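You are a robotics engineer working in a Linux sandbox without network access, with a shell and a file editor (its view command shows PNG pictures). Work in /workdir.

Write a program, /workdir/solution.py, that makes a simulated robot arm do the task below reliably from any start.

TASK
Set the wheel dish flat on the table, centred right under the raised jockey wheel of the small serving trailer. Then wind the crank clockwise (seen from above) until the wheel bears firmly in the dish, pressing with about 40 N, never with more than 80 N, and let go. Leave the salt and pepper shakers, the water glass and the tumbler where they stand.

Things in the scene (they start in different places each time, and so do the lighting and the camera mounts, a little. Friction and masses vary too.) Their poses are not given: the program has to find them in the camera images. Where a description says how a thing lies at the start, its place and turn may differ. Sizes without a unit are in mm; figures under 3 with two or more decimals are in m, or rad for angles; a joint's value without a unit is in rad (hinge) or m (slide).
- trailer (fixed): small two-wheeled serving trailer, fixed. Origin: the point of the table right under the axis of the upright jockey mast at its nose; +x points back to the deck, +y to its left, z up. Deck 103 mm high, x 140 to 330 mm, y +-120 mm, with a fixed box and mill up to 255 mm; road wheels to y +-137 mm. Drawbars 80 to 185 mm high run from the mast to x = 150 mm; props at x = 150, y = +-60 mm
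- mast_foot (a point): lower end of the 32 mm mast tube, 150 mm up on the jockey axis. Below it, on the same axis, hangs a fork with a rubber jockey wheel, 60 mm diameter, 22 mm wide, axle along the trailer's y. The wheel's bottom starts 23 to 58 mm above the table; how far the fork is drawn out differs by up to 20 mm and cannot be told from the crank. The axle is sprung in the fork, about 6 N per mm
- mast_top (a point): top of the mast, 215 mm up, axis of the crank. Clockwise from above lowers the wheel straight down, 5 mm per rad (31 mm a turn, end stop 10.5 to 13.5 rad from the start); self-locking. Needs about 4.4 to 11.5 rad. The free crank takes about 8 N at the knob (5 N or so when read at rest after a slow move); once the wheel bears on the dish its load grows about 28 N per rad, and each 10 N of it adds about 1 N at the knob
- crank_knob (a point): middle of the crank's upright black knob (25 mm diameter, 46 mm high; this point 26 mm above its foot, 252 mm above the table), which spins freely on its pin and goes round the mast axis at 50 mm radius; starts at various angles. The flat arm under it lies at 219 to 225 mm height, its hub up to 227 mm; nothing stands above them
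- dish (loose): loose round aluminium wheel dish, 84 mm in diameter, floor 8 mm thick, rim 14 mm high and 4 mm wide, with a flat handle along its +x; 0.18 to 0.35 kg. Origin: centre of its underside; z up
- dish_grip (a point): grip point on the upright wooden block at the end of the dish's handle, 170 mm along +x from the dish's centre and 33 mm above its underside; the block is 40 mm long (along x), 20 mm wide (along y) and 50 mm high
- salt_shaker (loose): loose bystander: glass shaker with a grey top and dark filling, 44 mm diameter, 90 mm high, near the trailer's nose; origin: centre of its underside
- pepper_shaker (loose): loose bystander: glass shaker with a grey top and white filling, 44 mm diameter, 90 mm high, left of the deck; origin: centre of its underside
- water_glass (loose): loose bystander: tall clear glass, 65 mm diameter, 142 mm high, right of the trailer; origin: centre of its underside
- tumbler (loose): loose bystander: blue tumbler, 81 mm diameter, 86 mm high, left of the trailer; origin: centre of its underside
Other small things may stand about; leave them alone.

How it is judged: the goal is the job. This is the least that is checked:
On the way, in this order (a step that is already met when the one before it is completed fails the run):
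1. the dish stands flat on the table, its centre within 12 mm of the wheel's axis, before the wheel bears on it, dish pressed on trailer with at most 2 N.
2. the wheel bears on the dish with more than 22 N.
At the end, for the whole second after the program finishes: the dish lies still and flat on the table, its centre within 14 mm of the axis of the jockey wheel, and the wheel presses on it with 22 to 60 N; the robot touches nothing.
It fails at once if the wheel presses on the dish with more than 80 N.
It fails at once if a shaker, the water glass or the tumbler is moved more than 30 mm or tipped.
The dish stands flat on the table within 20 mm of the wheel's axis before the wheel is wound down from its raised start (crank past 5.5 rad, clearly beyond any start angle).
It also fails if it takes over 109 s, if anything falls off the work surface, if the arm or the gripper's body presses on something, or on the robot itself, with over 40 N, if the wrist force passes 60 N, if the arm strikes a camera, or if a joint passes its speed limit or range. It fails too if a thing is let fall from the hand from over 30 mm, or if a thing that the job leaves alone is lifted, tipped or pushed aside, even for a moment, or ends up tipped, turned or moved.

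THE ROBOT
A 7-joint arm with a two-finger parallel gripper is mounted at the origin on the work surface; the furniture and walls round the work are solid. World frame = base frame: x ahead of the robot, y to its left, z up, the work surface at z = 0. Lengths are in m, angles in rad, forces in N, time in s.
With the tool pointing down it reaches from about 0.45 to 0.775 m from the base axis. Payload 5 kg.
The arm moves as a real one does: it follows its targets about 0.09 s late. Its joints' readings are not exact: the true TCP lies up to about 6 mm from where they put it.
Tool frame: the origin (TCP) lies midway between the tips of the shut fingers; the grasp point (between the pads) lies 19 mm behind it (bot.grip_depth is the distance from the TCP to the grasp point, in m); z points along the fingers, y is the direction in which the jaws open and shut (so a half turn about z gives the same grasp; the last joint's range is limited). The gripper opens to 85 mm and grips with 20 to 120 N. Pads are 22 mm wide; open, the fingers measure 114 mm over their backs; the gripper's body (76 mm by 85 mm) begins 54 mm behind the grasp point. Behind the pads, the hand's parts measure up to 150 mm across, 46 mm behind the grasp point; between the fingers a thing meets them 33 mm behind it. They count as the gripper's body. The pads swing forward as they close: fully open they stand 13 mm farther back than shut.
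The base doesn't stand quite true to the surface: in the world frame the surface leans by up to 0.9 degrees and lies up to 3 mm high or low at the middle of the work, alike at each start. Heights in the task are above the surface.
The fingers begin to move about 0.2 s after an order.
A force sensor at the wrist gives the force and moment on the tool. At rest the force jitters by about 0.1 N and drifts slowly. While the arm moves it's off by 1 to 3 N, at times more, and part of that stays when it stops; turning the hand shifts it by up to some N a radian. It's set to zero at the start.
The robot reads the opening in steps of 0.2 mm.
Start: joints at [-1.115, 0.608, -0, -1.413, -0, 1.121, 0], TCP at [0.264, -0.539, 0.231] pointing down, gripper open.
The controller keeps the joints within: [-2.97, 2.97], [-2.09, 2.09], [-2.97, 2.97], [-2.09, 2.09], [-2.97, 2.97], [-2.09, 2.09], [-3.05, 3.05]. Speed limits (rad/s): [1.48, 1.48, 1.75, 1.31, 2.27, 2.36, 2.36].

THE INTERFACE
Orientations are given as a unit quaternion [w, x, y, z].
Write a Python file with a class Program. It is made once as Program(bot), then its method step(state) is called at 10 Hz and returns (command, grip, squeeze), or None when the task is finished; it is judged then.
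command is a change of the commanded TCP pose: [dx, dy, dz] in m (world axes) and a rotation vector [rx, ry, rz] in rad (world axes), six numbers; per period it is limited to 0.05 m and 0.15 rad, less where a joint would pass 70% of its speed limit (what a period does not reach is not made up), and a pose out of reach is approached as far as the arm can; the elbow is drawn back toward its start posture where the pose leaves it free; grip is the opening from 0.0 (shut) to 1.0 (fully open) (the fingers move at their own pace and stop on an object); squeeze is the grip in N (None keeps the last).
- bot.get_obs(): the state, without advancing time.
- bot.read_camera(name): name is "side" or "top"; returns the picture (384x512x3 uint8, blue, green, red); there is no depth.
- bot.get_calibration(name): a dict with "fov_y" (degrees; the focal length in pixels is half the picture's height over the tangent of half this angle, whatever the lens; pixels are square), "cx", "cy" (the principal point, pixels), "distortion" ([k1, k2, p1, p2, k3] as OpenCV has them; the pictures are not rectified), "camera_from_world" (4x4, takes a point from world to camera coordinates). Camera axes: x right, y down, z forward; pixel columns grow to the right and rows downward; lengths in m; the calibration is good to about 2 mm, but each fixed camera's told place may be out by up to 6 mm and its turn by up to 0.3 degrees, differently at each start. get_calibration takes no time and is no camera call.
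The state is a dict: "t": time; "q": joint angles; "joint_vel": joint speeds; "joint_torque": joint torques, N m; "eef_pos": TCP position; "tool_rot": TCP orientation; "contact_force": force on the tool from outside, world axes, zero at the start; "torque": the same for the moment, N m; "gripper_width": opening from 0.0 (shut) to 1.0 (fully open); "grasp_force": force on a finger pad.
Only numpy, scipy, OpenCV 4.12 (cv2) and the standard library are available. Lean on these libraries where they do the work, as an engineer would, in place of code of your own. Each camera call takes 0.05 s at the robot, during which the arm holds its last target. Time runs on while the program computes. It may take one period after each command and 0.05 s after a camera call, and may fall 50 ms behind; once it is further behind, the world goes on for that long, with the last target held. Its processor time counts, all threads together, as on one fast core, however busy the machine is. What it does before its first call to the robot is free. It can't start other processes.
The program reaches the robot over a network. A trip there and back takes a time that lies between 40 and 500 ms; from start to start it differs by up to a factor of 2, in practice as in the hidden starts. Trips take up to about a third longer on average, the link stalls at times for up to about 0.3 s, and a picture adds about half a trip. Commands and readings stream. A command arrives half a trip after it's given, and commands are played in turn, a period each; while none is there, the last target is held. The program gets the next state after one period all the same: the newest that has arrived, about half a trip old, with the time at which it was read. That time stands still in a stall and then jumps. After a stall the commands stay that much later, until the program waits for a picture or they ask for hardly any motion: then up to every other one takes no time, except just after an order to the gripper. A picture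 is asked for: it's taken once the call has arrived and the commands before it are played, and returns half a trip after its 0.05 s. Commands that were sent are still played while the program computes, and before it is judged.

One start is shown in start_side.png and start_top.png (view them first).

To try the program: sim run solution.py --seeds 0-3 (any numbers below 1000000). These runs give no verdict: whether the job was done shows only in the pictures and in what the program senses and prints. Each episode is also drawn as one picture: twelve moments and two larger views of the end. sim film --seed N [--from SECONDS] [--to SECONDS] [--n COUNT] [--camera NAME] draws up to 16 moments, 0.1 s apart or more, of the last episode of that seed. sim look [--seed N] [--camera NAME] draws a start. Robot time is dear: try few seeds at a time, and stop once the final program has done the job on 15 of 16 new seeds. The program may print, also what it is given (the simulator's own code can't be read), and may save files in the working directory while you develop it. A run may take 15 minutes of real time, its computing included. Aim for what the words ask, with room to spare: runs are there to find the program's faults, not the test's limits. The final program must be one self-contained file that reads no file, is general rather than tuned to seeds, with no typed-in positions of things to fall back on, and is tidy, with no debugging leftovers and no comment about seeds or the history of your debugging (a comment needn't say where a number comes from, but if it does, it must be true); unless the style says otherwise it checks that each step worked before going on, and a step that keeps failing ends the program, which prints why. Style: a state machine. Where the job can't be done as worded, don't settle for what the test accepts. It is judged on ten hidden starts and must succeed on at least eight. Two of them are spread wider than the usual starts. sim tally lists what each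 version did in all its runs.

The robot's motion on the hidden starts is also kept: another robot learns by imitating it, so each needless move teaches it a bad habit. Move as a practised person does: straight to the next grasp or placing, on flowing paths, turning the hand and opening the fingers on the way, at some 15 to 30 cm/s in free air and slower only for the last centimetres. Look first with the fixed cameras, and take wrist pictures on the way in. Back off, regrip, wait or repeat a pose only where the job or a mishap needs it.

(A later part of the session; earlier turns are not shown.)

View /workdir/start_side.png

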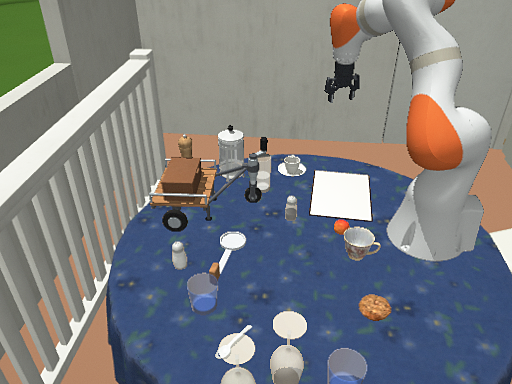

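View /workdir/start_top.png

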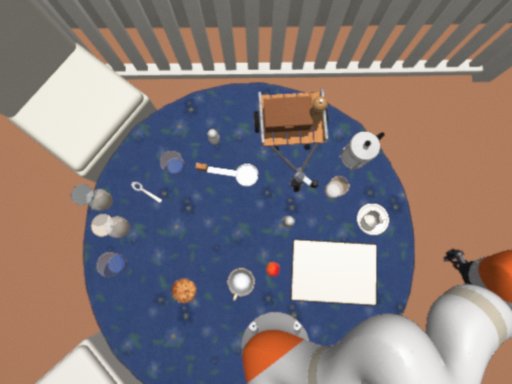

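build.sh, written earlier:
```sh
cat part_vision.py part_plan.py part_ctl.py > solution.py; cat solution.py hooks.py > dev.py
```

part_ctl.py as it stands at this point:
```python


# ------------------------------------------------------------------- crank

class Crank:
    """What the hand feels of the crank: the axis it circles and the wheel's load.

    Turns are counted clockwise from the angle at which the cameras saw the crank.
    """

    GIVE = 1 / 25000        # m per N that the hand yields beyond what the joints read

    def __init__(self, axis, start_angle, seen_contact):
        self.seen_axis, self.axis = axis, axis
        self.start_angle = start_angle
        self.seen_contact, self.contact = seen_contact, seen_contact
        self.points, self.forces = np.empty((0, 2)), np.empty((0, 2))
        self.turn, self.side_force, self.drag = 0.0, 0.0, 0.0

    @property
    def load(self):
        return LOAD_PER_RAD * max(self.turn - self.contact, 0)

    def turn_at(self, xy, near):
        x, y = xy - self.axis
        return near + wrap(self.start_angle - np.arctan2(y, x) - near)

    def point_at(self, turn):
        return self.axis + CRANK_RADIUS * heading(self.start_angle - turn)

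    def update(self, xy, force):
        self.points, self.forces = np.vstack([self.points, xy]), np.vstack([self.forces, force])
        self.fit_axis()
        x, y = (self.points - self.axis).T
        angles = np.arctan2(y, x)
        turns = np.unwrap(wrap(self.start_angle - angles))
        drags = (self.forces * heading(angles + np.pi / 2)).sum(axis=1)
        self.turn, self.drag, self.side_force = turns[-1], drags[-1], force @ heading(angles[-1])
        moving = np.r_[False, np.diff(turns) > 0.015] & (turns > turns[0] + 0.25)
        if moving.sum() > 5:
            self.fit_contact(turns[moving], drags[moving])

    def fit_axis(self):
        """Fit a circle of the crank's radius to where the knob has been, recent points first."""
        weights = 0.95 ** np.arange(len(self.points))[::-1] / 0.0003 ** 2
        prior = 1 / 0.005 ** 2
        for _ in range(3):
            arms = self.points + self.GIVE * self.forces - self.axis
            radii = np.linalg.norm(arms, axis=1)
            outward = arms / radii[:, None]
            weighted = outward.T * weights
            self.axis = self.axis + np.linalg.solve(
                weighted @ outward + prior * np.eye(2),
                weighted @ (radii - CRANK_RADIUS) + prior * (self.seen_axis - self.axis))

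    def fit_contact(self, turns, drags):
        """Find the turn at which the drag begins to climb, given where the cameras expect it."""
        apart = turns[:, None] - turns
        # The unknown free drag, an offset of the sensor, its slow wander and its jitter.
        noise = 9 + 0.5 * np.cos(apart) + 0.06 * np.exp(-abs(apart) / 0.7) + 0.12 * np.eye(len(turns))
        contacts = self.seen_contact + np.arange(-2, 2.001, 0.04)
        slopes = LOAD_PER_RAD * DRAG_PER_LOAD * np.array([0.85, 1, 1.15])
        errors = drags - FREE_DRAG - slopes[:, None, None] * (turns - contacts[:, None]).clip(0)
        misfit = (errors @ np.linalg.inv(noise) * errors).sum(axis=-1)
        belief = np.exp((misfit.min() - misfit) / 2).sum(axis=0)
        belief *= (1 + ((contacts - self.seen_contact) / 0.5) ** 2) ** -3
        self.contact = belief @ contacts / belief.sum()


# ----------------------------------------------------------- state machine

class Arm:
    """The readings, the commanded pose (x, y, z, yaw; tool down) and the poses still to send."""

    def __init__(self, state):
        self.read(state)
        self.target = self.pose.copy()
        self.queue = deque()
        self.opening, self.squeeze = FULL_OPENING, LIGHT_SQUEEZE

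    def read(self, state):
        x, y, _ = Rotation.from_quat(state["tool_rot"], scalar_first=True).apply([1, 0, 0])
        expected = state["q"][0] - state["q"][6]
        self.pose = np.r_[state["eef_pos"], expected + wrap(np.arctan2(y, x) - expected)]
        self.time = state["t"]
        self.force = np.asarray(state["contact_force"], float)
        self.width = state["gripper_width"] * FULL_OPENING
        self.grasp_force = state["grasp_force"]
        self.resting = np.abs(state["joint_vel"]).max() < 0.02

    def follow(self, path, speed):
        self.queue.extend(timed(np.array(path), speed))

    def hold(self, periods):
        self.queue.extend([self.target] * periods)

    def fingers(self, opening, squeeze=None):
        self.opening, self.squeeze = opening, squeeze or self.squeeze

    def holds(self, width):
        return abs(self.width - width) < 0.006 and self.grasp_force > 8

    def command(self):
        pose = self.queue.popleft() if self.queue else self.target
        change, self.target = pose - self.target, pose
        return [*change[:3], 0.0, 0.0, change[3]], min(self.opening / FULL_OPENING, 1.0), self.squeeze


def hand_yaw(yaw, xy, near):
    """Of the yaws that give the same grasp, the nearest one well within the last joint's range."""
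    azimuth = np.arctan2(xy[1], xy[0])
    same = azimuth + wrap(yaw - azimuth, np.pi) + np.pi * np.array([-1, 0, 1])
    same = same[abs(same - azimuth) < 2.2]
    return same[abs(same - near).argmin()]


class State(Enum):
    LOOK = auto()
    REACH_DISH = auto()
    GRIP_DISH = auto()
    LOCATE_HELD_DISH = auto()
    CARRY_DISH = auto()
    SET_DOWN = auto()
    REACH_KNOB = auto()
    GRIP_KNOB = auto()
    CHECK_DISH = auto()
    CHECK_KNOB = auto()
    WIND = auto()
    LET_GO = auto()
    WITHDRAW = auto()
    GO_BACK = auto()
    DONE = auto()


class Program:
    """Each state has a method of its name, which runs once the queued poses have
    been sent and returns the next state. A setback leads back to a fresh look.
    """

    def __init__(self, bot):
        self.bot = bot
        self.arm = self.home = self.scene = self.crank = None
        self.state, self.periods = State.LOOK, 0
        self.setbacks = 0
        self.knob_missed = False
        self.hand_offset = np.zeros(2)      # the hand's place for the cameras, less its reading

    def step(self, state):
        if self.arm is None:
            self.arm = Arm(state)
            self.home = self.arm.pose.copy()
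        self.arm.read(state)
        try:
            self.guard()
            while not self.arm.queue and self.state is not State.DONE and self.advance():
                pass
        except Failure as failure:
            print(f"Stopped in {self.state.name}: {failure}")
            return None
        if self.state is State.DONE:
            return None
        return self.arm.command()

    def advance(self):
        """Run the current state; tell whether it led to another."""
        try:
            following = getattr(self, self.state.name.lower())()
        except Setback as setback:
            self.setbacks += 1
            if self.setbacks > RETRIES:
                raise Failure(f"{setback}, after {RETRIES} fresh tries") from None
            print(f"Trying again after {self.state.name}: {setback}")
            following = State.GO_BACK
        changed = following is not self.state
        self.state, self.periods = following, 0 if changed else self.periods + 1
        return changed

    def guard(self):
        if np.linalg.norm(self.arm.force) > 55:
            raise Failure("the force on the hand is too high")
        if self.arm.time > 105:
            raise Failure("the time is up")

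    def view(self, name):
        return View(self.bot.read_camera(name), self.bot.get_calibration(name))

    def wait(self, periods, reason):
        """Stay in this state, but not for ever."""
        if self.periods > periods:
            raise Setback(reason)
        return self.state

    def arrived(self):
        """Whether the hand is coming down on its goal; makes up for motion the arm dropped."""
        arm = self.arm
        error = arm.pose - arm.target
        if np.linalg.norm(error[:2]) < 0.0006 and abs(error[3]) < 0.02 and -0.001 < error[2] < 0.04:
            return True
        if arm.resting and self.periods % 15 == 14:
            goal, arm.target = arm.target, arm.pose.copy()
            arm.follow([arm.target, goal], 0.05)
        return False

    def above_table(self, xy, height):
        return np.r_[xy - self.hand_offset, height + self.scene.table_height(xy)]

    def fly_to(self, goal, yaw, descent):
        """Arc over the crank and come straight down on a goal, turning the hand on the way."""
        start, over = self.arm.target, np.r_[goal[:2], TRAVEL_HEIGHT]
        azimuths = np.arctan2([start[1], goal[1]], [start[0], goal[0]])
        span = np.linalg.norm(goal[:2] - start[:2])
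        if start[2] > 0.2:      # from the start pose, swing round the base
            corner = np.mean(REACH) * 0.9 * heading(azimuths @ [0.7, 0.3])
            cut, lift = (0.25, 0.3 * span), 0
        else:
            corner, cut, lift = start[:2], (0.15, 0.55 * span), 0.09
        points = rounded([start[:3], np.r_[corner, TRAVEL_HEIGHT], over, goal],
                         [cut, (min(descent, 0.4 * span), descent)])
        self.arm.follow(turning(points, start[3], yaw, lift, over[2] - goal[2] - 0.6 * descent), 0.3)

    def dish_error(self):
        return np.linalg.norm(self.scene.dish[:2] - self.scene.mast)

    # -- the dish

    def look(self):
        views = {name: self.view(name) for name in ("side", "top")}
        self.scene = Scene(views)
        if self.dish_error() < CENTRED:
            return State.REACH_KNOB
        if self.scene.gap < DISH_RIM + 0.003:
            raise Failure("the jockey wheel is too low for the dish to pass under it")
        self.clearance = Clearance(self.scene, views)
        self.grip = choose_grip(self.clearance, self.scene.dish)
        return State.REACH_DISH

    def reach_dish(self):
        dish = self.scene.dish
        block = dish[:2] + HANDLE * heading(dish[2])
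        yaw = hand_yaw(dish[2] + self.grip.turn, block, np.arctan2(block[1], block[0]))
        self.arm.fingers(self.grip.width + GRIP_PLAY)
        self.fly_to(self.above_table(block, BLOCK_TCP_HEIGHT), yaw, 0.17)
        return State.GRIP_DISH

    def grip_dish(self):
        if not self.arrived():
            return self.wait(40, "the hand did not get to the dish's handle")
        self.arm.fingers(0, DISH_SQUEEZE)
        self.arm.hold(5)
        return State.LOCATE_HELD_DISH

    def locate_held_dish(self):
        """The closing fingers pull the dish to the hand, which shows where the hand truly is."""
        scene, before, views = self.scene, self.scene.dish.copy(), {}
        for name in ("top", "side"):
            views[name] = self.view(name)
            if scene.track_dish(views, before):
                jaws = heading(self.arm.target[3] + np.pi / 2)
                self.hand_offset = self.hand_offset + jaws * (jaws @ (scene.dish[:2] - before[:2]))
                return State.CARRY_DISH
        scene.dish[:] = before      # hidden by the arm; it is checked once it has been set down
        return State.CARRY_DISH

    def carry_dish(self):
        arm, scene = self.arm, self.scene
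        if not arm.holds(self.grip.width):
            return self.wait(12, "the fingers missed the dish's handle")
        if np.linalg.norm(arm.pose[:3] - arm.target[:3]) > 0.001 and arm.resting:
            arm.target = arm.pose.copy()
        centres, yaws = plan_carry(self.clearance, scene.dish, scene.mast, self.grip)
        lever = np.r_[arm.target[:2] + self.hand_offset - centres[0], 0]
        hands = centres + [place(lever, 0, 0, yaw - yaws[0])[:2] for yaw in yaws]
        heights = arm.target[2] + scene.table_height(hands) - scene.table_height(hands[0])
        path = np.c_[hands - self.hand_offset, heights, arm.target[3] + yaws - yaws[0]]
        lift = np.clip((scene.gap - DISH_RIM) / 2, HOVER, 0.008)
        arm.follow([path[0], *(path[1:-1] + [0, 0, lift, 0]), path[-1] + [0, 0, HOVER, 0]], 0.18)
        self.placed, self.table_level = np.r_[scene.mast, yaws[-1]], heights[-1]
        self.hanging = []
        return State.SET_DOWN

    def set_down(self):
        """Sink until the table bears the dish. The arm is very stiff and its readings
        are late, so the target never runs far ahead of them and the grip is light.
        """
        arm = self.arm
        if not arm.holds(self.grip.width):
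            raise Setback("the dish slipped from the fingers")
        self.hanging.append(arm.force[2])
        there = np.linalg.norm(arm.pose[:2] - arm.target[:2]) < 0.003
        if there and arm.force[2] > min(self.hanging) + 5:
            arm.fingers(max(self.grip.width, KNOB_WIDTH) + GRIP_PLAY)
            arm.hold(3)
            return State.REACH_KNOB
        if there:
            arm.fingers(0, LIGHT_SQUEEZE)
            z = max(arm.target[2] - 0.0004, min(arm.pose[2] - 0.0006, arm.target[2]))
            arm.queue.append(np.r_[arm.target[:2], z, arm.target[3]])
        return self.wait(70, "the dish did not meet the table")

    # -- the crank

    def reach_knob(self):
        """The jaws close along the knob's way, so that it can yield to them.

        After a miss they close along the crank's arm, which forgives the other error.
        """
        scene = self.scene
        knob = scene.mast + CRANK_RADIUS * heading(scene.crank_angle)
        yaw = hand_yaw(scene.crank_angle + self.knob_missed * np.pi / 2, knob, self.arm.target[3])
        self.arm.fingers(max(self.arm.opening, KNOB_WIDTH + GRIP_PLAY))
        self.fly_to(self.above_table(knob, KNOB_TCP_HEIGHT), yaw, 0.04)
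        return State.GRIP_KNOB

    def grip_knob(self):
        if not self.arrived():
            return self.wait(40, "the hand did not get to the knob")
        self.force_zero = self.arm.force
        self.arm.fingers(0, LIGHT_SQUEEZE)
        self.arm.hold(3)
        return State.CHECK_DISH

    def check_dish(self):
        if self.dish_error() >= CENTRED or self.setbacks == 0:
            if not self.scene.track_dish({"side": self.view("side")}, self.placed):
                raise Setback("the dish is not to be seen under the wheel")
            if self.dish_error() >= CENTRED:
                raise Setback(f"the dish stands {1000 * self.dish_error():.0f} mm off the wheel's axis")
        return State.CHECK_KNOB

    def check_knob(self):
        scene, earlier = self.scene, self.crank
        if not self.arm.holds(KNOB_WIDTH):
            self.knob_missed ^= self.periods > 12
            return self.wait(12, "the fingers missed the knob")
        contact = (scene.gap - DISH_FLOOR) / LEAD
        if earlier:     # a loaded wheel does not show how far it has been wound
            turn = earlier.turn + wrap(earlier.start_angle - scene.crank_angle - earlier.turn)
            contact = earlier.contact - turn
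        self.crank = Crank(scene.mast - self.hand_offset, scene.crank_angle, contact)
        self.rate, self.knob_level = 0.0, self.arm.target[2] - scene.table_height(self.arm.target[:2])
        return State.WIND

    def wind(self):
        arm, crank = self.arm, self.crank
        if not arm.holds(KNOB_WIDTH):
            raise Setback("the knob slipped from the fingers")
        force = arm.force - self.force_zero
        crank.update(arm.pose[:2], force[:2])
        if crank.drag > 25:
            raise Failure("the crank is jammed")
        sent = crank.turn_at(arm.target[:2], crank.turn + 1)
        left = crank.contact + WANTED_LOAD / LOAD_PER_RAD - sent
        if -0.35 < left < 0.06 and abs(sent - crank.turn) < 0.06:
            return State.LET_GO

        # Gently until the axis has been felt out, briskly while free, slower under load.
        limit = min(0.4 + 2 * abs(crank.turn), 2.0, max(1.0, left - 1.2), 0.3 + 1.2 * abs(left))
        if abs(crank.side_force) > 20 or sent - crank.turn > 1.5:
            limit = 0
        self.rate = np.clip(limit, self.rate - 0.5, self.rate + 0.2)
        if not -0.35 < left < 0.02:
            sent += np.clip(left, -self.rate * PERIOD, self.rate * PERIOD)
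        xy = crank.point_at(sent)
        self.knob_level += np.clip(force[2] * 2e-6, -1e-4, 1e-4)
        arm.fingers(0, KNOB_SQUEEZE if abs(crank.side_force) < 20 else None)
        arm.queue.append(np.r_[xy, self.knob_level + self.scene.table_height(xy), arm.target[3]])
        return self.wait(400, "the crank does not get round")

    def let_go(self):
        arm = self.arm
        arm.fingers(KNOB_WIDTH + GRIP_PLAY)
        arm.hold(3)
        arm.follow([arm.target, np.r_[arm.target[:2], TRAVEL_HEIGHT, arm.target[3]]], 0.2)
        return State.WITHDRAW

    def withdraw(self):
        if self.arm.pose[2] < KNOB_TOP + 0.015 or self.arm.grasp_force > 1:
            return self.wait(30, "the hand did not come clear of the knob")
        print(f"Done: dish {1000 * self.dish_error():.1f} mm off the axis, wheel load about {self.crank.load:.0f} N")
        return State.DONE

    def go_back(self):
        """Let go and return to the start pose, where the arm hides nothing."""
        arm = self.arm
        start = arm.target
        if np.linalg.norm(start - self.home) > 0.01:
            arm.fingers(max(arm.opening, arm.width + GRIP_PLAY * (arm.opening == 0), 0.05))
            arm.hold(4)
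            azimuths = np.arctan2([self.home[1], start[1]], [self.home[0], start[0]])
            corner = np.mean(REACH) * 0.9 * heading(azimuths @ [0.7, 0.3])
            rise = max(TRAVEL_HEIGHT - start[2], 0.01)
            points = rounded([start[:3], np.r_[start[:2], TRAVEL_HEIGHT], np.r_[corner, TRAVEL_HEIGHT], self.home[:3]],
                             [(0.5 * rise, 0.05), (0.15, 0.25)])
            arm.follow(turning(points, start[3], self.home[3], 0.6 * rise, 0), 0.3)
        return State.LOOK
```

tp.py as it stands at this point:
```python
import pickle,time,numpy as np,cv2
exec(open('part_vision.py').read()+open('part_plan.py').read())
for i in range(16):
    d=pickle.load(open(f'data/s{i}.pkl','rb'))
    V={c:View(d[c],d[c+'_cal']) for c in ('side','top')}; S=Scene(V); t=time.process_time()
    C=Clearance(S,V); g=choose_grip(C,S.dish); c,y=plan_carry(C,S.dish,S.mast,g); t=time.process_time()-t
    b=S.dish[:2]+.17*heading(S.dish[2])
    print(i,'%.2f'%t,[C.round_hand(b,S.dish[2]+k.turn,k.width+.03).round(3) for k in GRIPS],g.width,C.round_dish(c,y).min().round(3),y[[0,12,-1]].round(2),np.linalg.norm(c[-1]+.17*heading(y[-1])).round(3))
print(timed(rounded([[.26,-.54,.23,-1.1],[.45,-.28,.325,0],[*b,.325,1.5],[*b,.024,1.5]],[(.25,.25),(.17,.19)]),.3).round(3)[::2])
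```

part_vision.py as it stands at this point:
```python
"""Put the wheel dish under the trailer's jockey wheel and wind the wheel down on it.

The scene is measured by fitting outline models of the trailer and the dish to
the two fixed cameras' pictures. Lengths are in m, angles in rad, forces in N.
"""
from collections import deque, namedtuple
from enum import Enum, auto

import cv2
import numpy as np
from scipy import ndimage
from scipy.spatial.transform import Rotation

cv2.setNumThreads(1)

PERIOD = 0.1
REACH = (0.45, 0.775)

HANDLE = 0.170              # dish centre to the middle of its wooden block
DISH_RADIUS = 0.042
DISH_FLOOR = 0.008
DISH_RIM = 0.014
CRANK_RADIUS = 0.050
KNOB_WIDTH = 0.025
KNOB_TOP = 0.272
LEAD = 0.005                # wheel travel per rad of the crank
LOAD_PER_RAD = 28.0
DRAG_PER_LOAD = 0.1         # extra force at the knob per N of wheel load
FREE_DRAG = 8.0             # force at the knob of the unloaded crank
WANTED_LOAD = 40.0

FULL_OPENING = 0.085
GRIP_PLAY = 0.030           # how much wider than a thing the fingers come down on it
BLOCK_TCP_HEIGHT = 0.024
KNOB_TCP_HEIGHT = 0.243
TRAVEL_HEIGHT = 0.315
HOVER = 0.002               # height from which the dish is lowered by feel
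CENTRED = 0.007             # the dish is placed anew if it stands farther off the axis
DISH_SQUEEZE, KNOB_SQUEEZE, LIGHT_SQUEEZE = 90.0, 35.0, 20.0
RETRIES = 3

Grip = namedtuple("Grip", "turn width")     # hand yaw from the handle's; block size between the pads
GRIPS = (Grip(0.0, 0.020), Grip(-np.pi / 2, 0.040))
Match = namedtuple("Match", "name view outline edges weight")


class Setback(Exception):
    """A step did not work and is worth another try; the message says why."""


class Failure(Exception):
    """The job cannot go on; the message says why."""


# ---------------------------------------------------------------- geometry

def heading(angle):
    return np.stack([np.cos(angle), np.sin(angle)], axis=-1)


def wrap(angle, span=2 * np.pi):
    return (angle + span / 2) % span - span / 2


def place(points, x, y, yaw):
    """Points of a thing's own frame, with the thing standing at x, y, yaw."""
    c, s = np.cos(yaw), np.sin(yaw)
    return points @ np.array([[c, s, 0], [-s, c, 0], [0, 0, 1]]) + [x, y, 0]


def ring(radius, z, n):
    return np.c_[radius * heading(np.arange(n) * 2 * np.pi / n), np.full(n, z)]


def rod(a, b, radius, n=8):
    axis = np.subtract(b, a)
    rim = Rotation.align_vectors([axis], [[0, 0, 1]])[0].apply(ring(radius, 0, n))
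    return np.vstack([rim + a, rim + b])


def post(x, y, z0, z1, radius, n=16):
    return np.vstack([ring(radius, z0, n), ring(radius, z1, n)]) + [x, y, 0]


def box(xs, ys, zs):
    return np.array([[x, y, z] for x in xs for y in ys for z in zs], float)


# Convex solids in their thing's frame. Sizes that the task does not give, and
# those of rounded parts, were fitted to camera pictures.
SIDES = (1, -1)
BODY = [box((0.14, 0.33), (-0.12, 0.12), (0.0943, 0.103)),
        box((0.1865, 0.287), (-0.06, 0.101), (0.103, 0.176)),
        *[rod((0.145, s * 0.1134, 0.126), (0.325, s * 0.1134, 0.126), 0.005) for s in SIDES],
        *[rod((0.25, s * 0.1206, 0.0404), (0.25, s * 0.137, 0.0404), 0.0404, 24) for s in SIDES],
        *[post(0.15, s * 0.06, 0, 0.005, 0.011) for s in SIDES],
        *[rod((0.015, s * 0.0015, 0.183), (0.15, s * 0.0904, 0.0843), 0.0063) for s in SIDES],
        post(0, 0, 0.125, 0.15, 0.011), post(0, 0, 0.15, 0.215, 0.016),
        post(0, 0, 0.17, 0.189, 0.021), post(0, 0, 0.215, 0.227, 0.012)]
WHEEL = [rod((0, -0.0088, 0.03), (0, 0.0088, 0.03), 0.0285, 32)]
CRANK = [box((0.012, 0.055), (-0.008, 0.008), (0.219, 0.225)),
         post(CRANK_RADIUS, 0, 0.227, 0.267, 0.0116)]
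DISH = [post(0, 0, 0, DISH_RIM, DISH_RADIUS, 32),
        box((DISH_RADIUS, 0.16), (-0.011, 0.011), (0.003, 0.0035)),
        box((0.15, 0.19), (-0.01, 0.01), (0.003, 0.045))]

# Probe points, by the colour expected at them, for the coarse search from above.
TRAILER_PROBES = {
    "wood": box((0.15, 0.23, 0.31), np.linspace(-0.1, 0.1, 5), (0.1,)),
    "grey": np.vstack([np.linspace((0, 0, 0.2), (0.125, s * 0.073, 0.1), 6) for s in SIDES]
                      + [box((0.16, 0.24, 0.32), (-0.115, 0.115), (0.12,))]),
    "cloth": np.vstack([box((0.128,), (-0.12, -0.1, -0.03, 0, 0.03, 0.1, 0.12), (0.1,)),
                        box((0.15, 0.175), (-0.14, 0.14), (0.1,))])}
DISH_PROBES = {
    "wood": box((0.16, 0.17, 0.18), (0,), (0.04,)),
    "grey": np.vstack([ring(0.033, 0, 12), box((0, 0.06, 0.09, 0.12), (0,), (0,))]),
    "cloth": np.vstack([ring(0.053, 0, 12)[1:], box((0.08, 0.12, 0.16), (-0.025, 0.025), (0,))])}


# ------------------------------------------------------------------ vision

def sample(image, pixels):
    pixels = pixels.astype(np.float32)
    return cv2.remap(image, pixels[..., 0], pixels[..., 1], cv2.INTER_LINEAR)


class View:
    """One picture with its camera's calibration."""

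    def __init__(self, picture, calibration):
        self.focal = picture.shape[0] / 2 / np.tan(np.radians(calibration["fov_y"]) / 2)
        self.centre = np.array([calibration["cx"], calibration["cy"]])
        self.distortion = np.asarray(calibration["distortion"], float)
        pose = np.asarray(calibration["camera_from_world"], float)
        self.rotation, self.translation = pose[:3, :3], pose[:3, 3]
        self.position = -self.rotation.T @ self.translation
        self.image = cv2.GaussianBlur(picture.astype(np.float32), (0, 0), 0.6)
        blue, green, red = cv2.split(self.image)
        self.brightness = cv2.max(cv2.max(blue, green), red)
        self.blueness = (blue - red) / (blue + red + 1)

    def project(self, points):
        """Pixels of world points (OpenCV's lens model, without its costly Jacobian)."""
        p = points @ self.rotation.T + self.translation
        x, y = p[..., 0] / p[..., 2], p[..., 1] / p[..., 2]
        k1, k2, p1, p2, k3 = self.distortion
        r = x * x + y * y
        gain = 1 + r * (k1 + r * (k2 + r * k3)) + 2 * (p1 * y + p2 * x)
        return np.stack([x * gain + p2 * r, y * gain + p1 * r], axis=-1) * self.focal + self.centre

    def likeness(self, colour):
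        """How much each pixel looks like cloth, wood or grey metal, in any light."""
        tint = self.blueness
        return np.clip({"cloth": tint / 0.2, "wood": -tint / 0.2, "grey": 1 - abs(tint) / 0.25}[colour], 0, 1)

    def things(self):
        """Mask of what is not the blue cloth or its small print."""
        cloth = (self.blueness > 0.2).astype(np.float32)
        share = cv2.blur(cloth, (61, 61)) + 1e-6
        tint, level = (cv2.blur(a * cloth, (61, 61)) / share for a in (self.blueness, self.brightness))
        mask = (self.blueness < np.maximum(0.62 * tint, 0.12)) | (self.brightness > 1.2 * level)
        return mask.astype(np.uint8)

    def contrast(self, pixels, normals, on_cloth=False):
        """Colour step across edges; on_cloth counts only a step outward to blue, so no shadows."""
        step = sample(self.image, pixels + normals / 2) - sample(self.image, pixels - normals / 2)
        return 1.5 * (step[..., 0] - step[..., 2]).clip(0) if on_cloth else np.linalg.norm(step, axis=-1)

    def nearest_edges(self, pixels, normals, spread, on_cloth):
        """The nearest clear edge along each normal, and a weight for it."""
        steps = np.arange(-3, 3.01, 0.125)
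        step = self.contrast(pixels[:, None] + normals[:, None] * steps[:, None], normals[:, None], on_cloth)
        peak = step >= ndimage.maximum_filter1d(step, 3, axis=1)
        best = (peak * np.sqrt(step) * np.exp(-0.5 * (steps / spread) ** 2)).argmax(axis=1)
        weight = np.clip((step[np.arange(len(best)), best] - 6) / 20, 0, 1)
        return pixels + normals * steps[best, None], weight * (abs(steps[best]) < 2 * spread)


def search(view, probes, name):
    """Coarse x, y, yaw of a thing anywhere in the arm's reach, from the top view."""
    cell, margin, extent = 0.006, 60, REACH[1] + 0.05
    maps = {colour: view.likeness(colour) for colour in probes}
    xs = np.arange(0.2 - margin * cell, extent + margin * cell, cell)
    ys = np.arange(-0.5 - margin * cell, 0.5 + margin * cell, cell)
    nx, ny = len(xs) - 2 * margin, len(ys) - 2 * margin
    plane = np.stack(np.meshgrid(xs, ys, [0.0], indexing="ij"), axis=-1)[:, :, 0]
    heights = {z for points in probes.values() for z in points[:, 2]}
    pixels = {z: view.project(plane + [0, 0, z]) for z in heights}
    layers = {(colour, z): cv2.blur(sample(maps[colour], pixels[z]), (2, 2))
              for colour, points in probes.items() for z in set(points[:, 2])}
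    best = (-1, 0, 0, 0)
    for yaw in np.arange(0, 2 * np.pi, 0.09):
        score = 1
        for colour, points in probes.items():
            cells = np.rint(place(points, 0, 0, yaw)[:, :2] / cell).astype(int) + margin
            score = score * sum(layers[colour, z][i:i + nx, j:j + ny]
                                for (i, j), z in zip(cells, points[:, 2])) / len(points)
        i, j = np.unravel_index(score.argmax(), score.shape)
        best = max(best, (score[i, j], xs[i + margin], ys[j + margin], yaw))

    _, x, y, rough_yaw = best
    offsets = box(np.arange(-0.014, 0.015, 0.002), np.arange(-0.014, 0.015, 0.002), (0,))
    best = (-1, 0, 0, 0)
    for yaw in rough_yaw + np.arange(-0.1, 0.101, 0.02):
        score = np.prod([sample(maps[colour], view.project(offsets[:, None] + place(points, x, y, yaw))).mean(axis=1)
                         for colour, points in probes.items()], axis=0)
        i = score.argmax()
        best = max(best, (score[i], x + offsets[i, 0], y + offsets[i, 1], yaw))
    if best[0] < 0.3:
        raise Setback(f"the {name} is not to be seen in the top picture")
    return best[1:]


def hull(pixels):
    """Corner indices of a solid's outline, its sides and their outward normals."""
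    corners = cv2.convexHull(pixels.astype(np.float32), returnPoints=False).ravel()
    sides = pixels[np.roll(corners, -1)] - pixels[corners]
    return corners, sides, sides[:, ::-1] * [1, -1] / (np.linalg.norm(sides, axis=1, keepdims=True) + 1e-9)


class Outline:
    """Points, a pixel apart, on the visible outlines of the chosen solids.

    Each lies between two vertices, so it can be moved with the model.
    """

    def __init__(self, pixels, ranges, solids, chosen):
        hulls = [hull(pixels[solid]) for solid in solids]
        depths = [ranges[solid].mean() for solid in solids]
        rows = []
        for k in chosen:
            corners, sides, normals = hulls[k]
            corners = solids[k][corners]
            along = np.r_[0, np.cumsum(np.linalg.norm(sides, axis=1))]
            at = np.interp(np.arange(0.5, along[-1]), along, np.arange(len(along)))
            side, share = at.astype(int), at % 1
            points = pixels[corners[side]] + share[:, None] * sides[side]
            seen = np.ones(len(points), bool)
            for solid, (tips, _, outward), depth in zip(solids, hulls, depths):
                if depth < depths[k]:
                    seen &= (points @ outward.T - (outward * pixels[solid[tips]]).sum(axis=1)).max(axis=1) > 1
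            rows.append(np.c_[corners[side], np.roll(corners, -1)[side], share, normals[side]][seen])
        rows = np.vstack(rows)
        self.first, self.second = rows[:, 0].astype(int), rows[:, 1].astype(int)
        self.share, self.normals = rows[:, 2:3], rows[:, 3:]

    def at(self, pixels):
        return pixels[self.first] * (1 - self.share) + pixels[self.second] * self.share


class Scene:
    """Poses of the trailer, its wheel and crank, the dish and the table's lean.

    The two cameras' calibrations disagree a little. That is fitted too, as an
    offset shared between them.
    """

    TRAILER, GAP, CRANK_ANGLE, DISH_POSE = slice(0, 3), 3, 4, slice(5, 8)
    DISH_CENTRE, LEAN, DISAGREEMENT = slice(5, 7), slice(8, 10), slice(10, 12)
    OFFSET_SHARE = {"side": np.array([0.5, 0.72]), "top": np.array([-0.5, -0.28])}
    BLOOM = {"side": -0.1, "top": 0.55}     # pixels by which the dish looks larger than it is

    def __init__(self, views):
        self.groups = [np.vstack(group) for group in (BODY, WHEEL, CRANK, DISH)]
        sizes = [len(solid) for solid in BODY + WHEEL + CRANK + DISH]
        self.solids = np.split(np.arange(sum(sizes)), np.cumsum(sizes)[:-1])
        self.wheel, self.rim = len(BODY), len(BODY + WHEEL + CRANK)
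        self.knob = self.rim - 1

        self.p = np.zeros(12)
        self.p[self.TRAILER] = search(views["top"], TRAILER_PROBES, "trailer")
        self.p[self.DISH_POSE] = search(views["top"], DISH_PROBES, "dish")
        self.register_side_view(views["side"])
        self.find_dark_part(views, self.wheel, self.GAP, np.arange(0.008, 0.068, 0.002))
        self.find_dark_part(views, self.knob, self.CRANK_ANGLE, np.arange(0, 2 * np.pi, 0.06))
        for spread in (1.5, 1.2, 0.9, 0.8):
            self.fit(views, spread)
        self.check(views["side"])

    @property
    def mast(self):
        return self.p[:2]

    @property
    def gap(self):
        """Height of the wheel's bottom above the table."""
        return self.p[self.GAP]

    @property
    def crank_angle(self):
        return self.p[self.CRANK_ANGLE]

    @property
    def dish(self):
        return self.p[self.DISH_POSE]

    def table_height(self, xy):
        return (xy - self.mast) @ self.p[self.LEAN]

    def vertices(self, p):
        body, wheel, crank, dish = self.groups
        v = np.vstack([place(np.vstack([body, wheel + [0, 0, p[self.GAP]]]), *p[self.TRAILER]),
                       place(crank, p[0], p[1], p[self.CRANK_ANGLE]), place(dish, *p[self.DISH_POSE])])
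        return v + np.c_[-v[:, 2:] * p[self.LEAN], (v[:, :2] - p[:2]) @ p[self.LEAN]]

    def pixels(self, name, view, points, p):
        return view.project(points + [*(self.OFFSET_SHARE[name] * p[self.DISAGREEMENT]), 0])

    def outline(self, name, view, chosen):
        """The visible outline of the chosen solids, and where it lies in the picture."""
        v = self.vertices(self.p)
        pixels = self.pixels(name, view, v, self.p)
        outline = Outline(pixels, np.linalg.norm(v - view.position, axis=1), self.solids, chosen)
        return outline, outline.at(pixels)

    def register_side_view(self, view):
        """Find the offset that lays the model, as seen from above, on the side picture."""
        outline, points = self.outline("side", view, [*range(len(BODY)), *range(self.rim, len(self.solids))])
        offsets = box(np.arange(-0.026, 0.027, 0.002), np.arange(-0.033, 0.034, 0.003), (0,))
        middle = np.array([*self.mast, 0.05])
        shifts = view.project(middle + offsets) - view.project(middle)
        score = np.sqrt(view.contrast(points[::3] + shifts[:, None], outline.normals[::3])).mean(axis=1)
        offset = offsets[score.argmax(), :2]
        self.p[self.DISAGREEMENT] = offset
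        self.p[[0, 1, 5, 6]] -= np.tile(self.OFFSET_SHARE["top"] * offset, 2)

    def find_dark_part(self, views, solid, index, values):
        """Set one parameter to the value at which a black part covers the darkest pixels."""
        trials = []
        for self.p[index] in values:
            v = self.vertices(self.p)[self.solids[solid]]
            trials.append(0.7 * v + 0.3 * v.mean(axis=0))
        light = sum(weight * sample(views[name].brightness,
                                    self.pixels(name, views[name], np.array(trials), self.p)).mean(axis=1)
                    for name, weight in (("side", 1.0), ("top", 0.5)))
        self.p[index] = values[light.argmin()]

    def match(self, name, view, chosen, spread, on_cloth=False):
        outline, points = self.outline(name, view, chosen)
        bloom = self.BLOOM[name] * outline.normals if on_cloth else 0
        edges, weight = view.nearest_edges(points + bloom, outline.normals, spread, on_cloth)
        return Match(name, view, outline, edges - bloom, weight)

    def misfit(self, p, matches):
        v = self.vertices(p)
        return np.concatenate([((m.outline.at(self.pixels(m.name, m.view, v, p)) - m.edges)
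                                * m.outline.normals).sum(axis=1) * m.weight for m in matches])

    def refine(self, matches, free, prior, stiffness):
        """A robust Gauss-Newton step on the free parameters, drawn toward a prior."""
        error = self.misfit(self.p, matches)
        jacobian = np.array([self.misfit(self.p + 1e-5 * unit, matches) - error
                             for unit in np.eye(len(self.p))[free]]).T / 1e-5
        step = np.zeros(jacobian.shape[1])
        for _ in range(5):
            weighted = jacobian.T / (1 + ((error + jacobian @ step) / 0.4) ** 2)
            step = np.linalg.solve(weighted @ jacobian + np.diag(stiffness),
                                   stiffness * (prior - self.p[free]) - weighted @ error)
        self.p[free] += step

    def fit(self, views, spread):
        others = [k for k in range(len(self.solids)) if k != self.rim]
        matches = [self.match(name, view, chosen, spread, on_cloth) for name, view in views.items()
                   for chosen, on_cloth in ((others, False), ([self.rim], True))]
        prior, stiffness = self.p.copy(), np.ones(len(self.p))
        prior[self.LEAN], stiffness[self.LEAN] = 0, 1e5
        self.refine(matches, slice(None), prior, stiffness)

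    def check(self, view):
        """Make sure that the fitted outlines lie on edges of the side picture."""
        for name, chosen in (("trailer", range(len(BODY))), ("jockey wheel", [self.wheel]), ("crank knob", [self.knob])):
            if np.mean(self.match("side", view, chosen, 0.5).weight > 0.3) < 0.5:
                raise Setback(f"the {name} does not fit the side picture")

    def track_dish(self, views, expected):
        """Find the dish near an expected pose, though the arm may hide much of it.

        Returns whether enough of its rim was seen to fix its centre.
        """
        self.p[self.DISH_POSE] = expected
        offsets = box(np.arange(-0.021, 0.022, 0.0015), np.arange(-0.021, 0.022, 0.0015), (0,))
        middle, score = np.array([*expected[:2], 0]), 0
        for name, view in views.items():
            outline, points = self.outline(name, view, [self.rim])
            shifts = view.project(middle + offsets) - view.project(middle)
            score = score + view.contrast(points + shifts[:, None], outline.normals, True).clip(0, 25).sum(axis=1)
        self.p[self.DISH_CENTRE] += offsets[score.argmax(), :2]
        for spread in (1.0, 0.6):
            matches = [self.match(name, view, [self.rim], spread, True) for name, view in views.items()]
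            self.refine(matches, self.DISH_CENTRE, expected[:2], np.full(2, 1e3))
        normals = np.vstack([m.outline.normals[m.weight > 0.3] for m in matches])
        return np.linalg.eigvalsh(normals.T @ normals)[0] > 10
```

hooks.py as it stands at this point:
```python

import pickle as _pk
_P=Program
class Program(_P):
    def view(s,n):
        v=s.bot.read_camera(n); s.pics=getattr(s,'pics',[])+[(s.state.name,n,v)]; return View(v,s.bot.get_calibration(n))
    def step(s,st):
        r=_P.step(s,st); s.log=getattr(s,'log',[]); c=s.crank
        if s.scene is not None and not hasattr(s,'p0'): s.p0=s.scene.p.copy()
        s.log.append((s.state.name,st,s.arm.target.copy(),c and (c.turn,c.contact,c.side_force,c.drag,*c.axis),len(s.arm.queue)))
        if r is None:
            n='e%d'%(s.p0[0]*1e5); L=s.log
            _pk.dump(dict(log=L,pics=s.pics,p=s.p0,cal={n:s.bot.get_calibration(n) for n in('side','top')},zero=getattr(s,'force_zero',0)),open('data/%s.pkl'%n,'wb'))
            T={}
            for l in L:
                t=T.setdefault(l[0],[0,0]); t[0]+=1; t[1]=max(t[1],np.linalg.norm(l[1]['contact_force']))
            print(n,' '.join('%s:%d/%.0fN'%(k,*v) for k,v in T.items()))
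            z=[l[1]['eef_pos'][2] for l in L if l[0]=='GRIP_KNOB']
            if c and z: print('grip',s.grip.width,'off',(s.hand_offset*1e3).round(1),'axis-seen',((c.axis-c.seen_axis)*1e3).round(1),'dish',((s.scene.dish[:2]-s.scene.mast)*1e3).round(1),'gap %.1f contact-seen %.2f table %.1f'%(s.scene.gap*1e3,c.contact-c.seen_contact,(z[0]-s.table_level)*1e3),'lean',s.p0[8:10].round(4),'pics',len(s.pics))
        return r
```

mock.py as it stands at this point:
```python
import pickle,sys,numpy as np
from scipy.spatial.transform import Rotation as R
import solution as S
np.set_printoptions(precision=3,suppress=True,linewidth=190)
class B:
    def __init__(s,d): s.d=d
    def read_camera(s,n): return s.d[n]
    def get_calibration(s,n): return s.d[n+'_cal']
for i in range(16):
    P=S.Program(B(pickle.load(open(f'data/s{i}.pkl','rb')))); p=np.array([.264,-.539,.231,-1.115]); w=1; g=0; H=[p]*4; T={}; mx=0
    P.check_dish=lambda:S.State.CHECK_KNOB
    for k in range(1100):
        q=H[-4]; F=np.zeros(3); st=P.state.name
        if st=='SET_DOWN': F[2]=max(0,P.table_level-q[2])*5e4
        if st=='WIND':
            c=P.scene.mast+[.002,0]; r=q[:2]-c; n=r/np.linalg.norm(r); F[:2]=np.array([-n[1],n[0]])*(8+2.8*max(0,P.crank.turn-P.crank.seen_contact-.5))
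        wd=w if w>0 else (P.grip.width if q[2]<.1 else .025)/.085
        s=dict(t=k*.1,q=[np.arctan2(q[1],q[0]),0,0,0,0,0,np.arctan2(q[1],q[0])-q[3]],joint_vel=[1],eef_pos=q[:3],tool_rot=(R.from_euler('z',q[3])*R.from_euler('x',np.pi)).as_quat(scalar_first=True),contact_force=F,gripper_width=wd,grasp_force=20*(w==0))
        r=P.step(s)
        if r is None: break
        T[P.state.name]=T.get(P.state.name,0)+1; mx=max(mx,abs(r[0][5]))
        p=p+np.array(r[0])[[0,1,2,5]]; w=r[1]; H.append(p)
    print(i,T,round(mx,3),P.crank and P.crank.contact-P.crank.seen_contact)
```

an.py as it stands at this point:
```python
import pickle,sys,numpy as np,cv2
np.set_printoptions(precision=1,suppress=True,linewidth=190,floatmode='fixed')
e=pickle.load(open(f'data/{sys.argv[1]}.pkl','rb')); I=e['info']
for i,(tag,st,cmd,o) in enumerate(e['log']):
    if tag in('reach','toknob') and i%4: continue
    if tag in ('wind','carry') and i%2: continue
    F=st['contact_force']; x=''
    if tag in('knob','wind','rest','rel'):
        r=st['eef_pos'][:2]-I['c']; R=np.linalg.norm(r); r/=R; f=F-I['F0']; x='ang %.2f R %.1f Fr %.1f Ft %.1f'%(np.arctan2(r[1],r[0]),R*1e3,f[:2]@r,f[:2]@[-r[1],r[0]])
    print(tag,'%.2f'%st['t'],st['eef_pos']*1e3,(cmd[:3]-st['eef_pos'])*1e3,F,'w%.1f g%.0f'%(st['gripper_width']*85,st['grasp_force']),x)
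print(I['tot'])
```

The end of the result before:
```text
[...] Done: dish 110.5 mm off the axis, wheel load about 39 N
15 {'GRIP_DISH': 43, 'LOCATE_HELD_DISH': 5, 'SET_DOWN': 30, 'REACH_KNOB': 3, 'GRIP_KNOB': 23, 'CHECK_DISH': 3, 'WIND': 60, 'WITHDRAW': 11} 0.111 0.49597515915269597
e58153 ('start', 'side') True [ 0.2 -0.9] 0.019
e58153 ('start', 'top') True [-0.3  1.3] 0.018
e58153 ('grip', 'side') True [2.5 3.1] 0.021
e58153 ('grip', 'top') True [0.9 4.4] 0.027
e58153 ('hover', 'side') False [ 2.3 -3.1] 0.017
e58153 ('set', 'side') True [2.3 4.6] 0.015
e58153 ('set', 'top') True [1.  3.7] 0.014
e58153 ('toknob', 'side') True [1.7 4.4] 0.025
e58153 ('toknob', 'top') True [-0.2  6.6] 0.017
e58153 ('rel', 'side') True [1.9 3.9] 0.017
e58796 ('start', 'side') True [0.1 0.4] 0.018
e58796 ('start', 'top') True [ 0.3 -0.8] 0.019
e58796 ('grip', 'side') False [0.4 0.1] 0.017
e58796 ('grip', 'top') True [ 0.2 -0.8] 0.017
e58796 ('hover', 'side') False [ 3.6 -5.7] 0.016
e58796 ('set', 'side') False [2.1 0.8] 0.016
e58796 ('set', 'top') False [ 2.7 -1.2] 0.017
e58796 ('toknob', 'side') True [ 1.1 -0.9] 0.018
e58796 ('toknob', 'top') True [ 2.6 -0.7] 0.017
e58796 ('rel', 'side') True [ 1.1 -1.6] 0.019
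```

```bash
cd /workdir; python3 - <<'E'
s=open('part_ctl.py').read()
a=s.index("        if self.dish_error() >= CENTRED or"); b=s.index("        return State.CHECK_KNOB")
s=s[:a]+'''        if not self.scene.track_dish({"side": self.view("side")}, self.scene.dish.copy()):
            raise Setback("the dish is not to be seen under the wheel")
        if self.dish_error() >= CENTRED:
            raise Setback(f"the dish stands {1000 * self.dish_error():.0f} mm off the wheel's axis")
'''+s[b:]
s=s.replace('''        self.placed, self.table_level = np.r_[scene.mast, yaws[-1]], heights[-1]
''','''        scene.dish[:] = *centres[-1], yaws[-1]
''')
s=s.replace("knob = scene.mast + CRANK","knob = scene.mast_top + CRANK").replace("Crank(scene.mast - ","Crank(scene.mast_top - ")
open('part_ctl.py','w').write(s)
s=open('part_vision.py').read()
s=s.replace('''    @property
    def gap(self):''','''    @property
    def mast_top(self):
        return self.mast - KNOB_TCP_HEIGHT * self.p[self.LEAN]

    @property
    def gap(self):''')
open('part_vision.py','w').write(s)
s=open('hooks.py').read()
s=s.replace("        if s.scene is not None and","        if s.state.name=='SET_DOWN' and s.arm.queue and len(s.arm.queue)>3: s.table_level=s.arm.queue[-1][2]-HOVER\n        if s.scene is not None and")
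open('hooks.py','w').write(s)
s=open('mock.py').read()
s=s.replace("P.table_level-q[2]","P.scene.table_height(q[:2])+.024-q[2]").replace("range(16)","range(2)")
open('mock.py','w').write(s)
E
cat > an.py <<'E'
import pickle,sys,numpy as np,cv2
np.set_printoptions(precision=1,suppress=True,linewidth=190,floatmode='fixed')
e=pickle.load(open(f'data/{sys.argv[1]}.pkl','rb'))
for i,(tag,st,cmd,c,nq) in enumerate(e['log']):
    if tag not in sys.argv[2:] or (nq>6): continue
    print(tag[:7],'%.2f'%st['t'],st['eef_pos']*1e3,(cmd[:3]-st['eef_pos'])*1e3,st['contact_force'],'w%.1f g%.0f'%(st['gripper_width']*85,st['grasp_force']),'turn %.2f con %.2f Fr %.1f Ft %.1f'%c[:4] if c else '',np.array(c[4:])*1e3 if c else '')
E
sh build.sh; OMP_NUM_THREADS=1 python3 mock.py && sim run dev.py --seeds 2-5
```

```text
Done: dish 0.0 mm off the axis, wheel load about 39 N
0 {'GRIP_DISH': 45, 'LOCATE_HELD_DISH': 5, 'SET_DOWN': 34, 'REACH_KNOB': 3, 'GRIP_KNOB': 23, 'CHECK_DISH': 3, 'WIND': 60, 'WITHDRAW': 11} 0.046 0.4915286612580072
Done: dish 0.0 mm off the axis, wheel load about 39 N
1 {'GRIP_DISH': 42, 'LOCATE_HELD_DISH': 5, 'SET_DOWN': 35, 'REACH_KNOB': 3, 'GRIP_KNOB': 23, 'CHECK_DISH': 3, 'WIND': 79, 'WITHDRAW': 11} 0.123 0.5261199214037511
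seed 2: ran (23.22 s, 0.34 s of it while the program computed)
  peaks (forces smoothed over 0.04 s; joint_speed as a share of its limit): {'wrist_N': 18.97, 'joint_speed': 0.52}
  printed:
    Done: dish 3.2 mm off the axis, wheel load about 39 N
    e50216 GRIP_DISH:43/2N LOCATE_HELD_DISH:5/1N CARRY_DISH:1/0N SET_DOWN:35/5N REACH_KNOB:3/14N GRIP_KNOB:24/17N CHECK_DISH:3/1N CHECK_KNOB:1/1N WIND:72/19N WITHDRAW:11/14N DONE:1/2N
    grip 0.02 off [ 2.  -1.8] axis-seen [-4.6  1.6] dish [ 2.8 -1.5] gap 37.0 contact-seen 0.65 table -1.2 lean [0.0034 0.0036] pics 5
seed 3: ran (23.02 s, 0.23 s of it while the program computed)
  peaks (forces smoothed over 0.04 s; joint_speed as a share of its limit): {'wrist_N': 22.18, 'joint_speed': 0.43}
  printed:
    Done: dish 2.3 mm off the axis, wheel load about 38 N
    e47109 GRIP_DISH:46/2N LOCATE_HELD_DISH:5/2N CARRY_DISH:1/1N SET_DOWN:35/10N REACH_KNOB:3/22N GRIP_KNOB:24/22N CHECK_DISH:3/1N CHECK_KNOB:1/1N WIND:75/18N WITHDRAW:11/16N DONE:1/1N
    grip 0.02 off [ 0.6 -0.1] axis-seen [-1.   5.5] dish [ 0.7 -2.2] gap 43.2 contact-seen 0.31 table -0.5 lean [ 0.01   -0.0008] pics 4
seed 4: ran (20.65 s, 0.34 s of it while the program computed)
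  peaks (forces smoothed over 0.04 s; joint_speed as a share of its limit): {'wrist_N': 23.68, 'joint_speed': 0.56}
  printed:
    Done: dish 1.5 mm off the axis, wheel load about 39 N
    e63868 GRIP_DISH:42/6N LOCATE_HELD_DISH:5/2N CARRY_DISH:1/1N SET_DOWN:20/8N REACH_KNOB:3/6N GRIP_KNOB:31/6N CHECK_DISH:3/1N CHECK_KNOB:1/1N WIND:59/23N WITHDRAW:11/12N DONE:1/1N
    grip 0.02 off [ 0.4 -0.1] axis-seen [-1.4 -2.2] dish [1.2 1. ] gap 31.9 contact-seen 0.22 table 1.0 lean [-0.0007  0.0006] pics 4
seed 5: ran (22.18 s, 0.53 s of it while the program computed)
  peaks (forces smoothed over 0.04 s; joint_speed as a share of its limit): {'wrist_N': 17.99, 'joint_speed': 0.47}
  printed:
    Done: dish 1.9 mm off the axis, wheel load about 38 N
    e54373 GRIP_DISH:41/3N LOCATE_HELD_DISH:5/2N CARRY_DISH:1/1N SET_DOWN:26/6N REACH_KNOB:3/8N GRIP_KNOB:23/9N CHECK_DISH:3/2N CHECK_KNOB:1/1N WIND:67/19N WITHDRAW:11/19N DONE:1/1N
    grip 0.02 off [ 0.9 -0.5] axis-seen [-2.6 -0.6] dish [0.3 1.8] gap 35.3 contact-seen 0.33 table 0.2 lean [0.0025 0.0005] pics 5
seed 2 drawn, picture: /workdir/pics/film_28_2.png
seed 3 drawn, picture: /workdir/pics/film_28_3.png
seed 4 drawn, picture: /workdir/pics/film_28_4.png
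seed 5 drawn, picture: /workdir/pics/film_28_5.png
4 run
```

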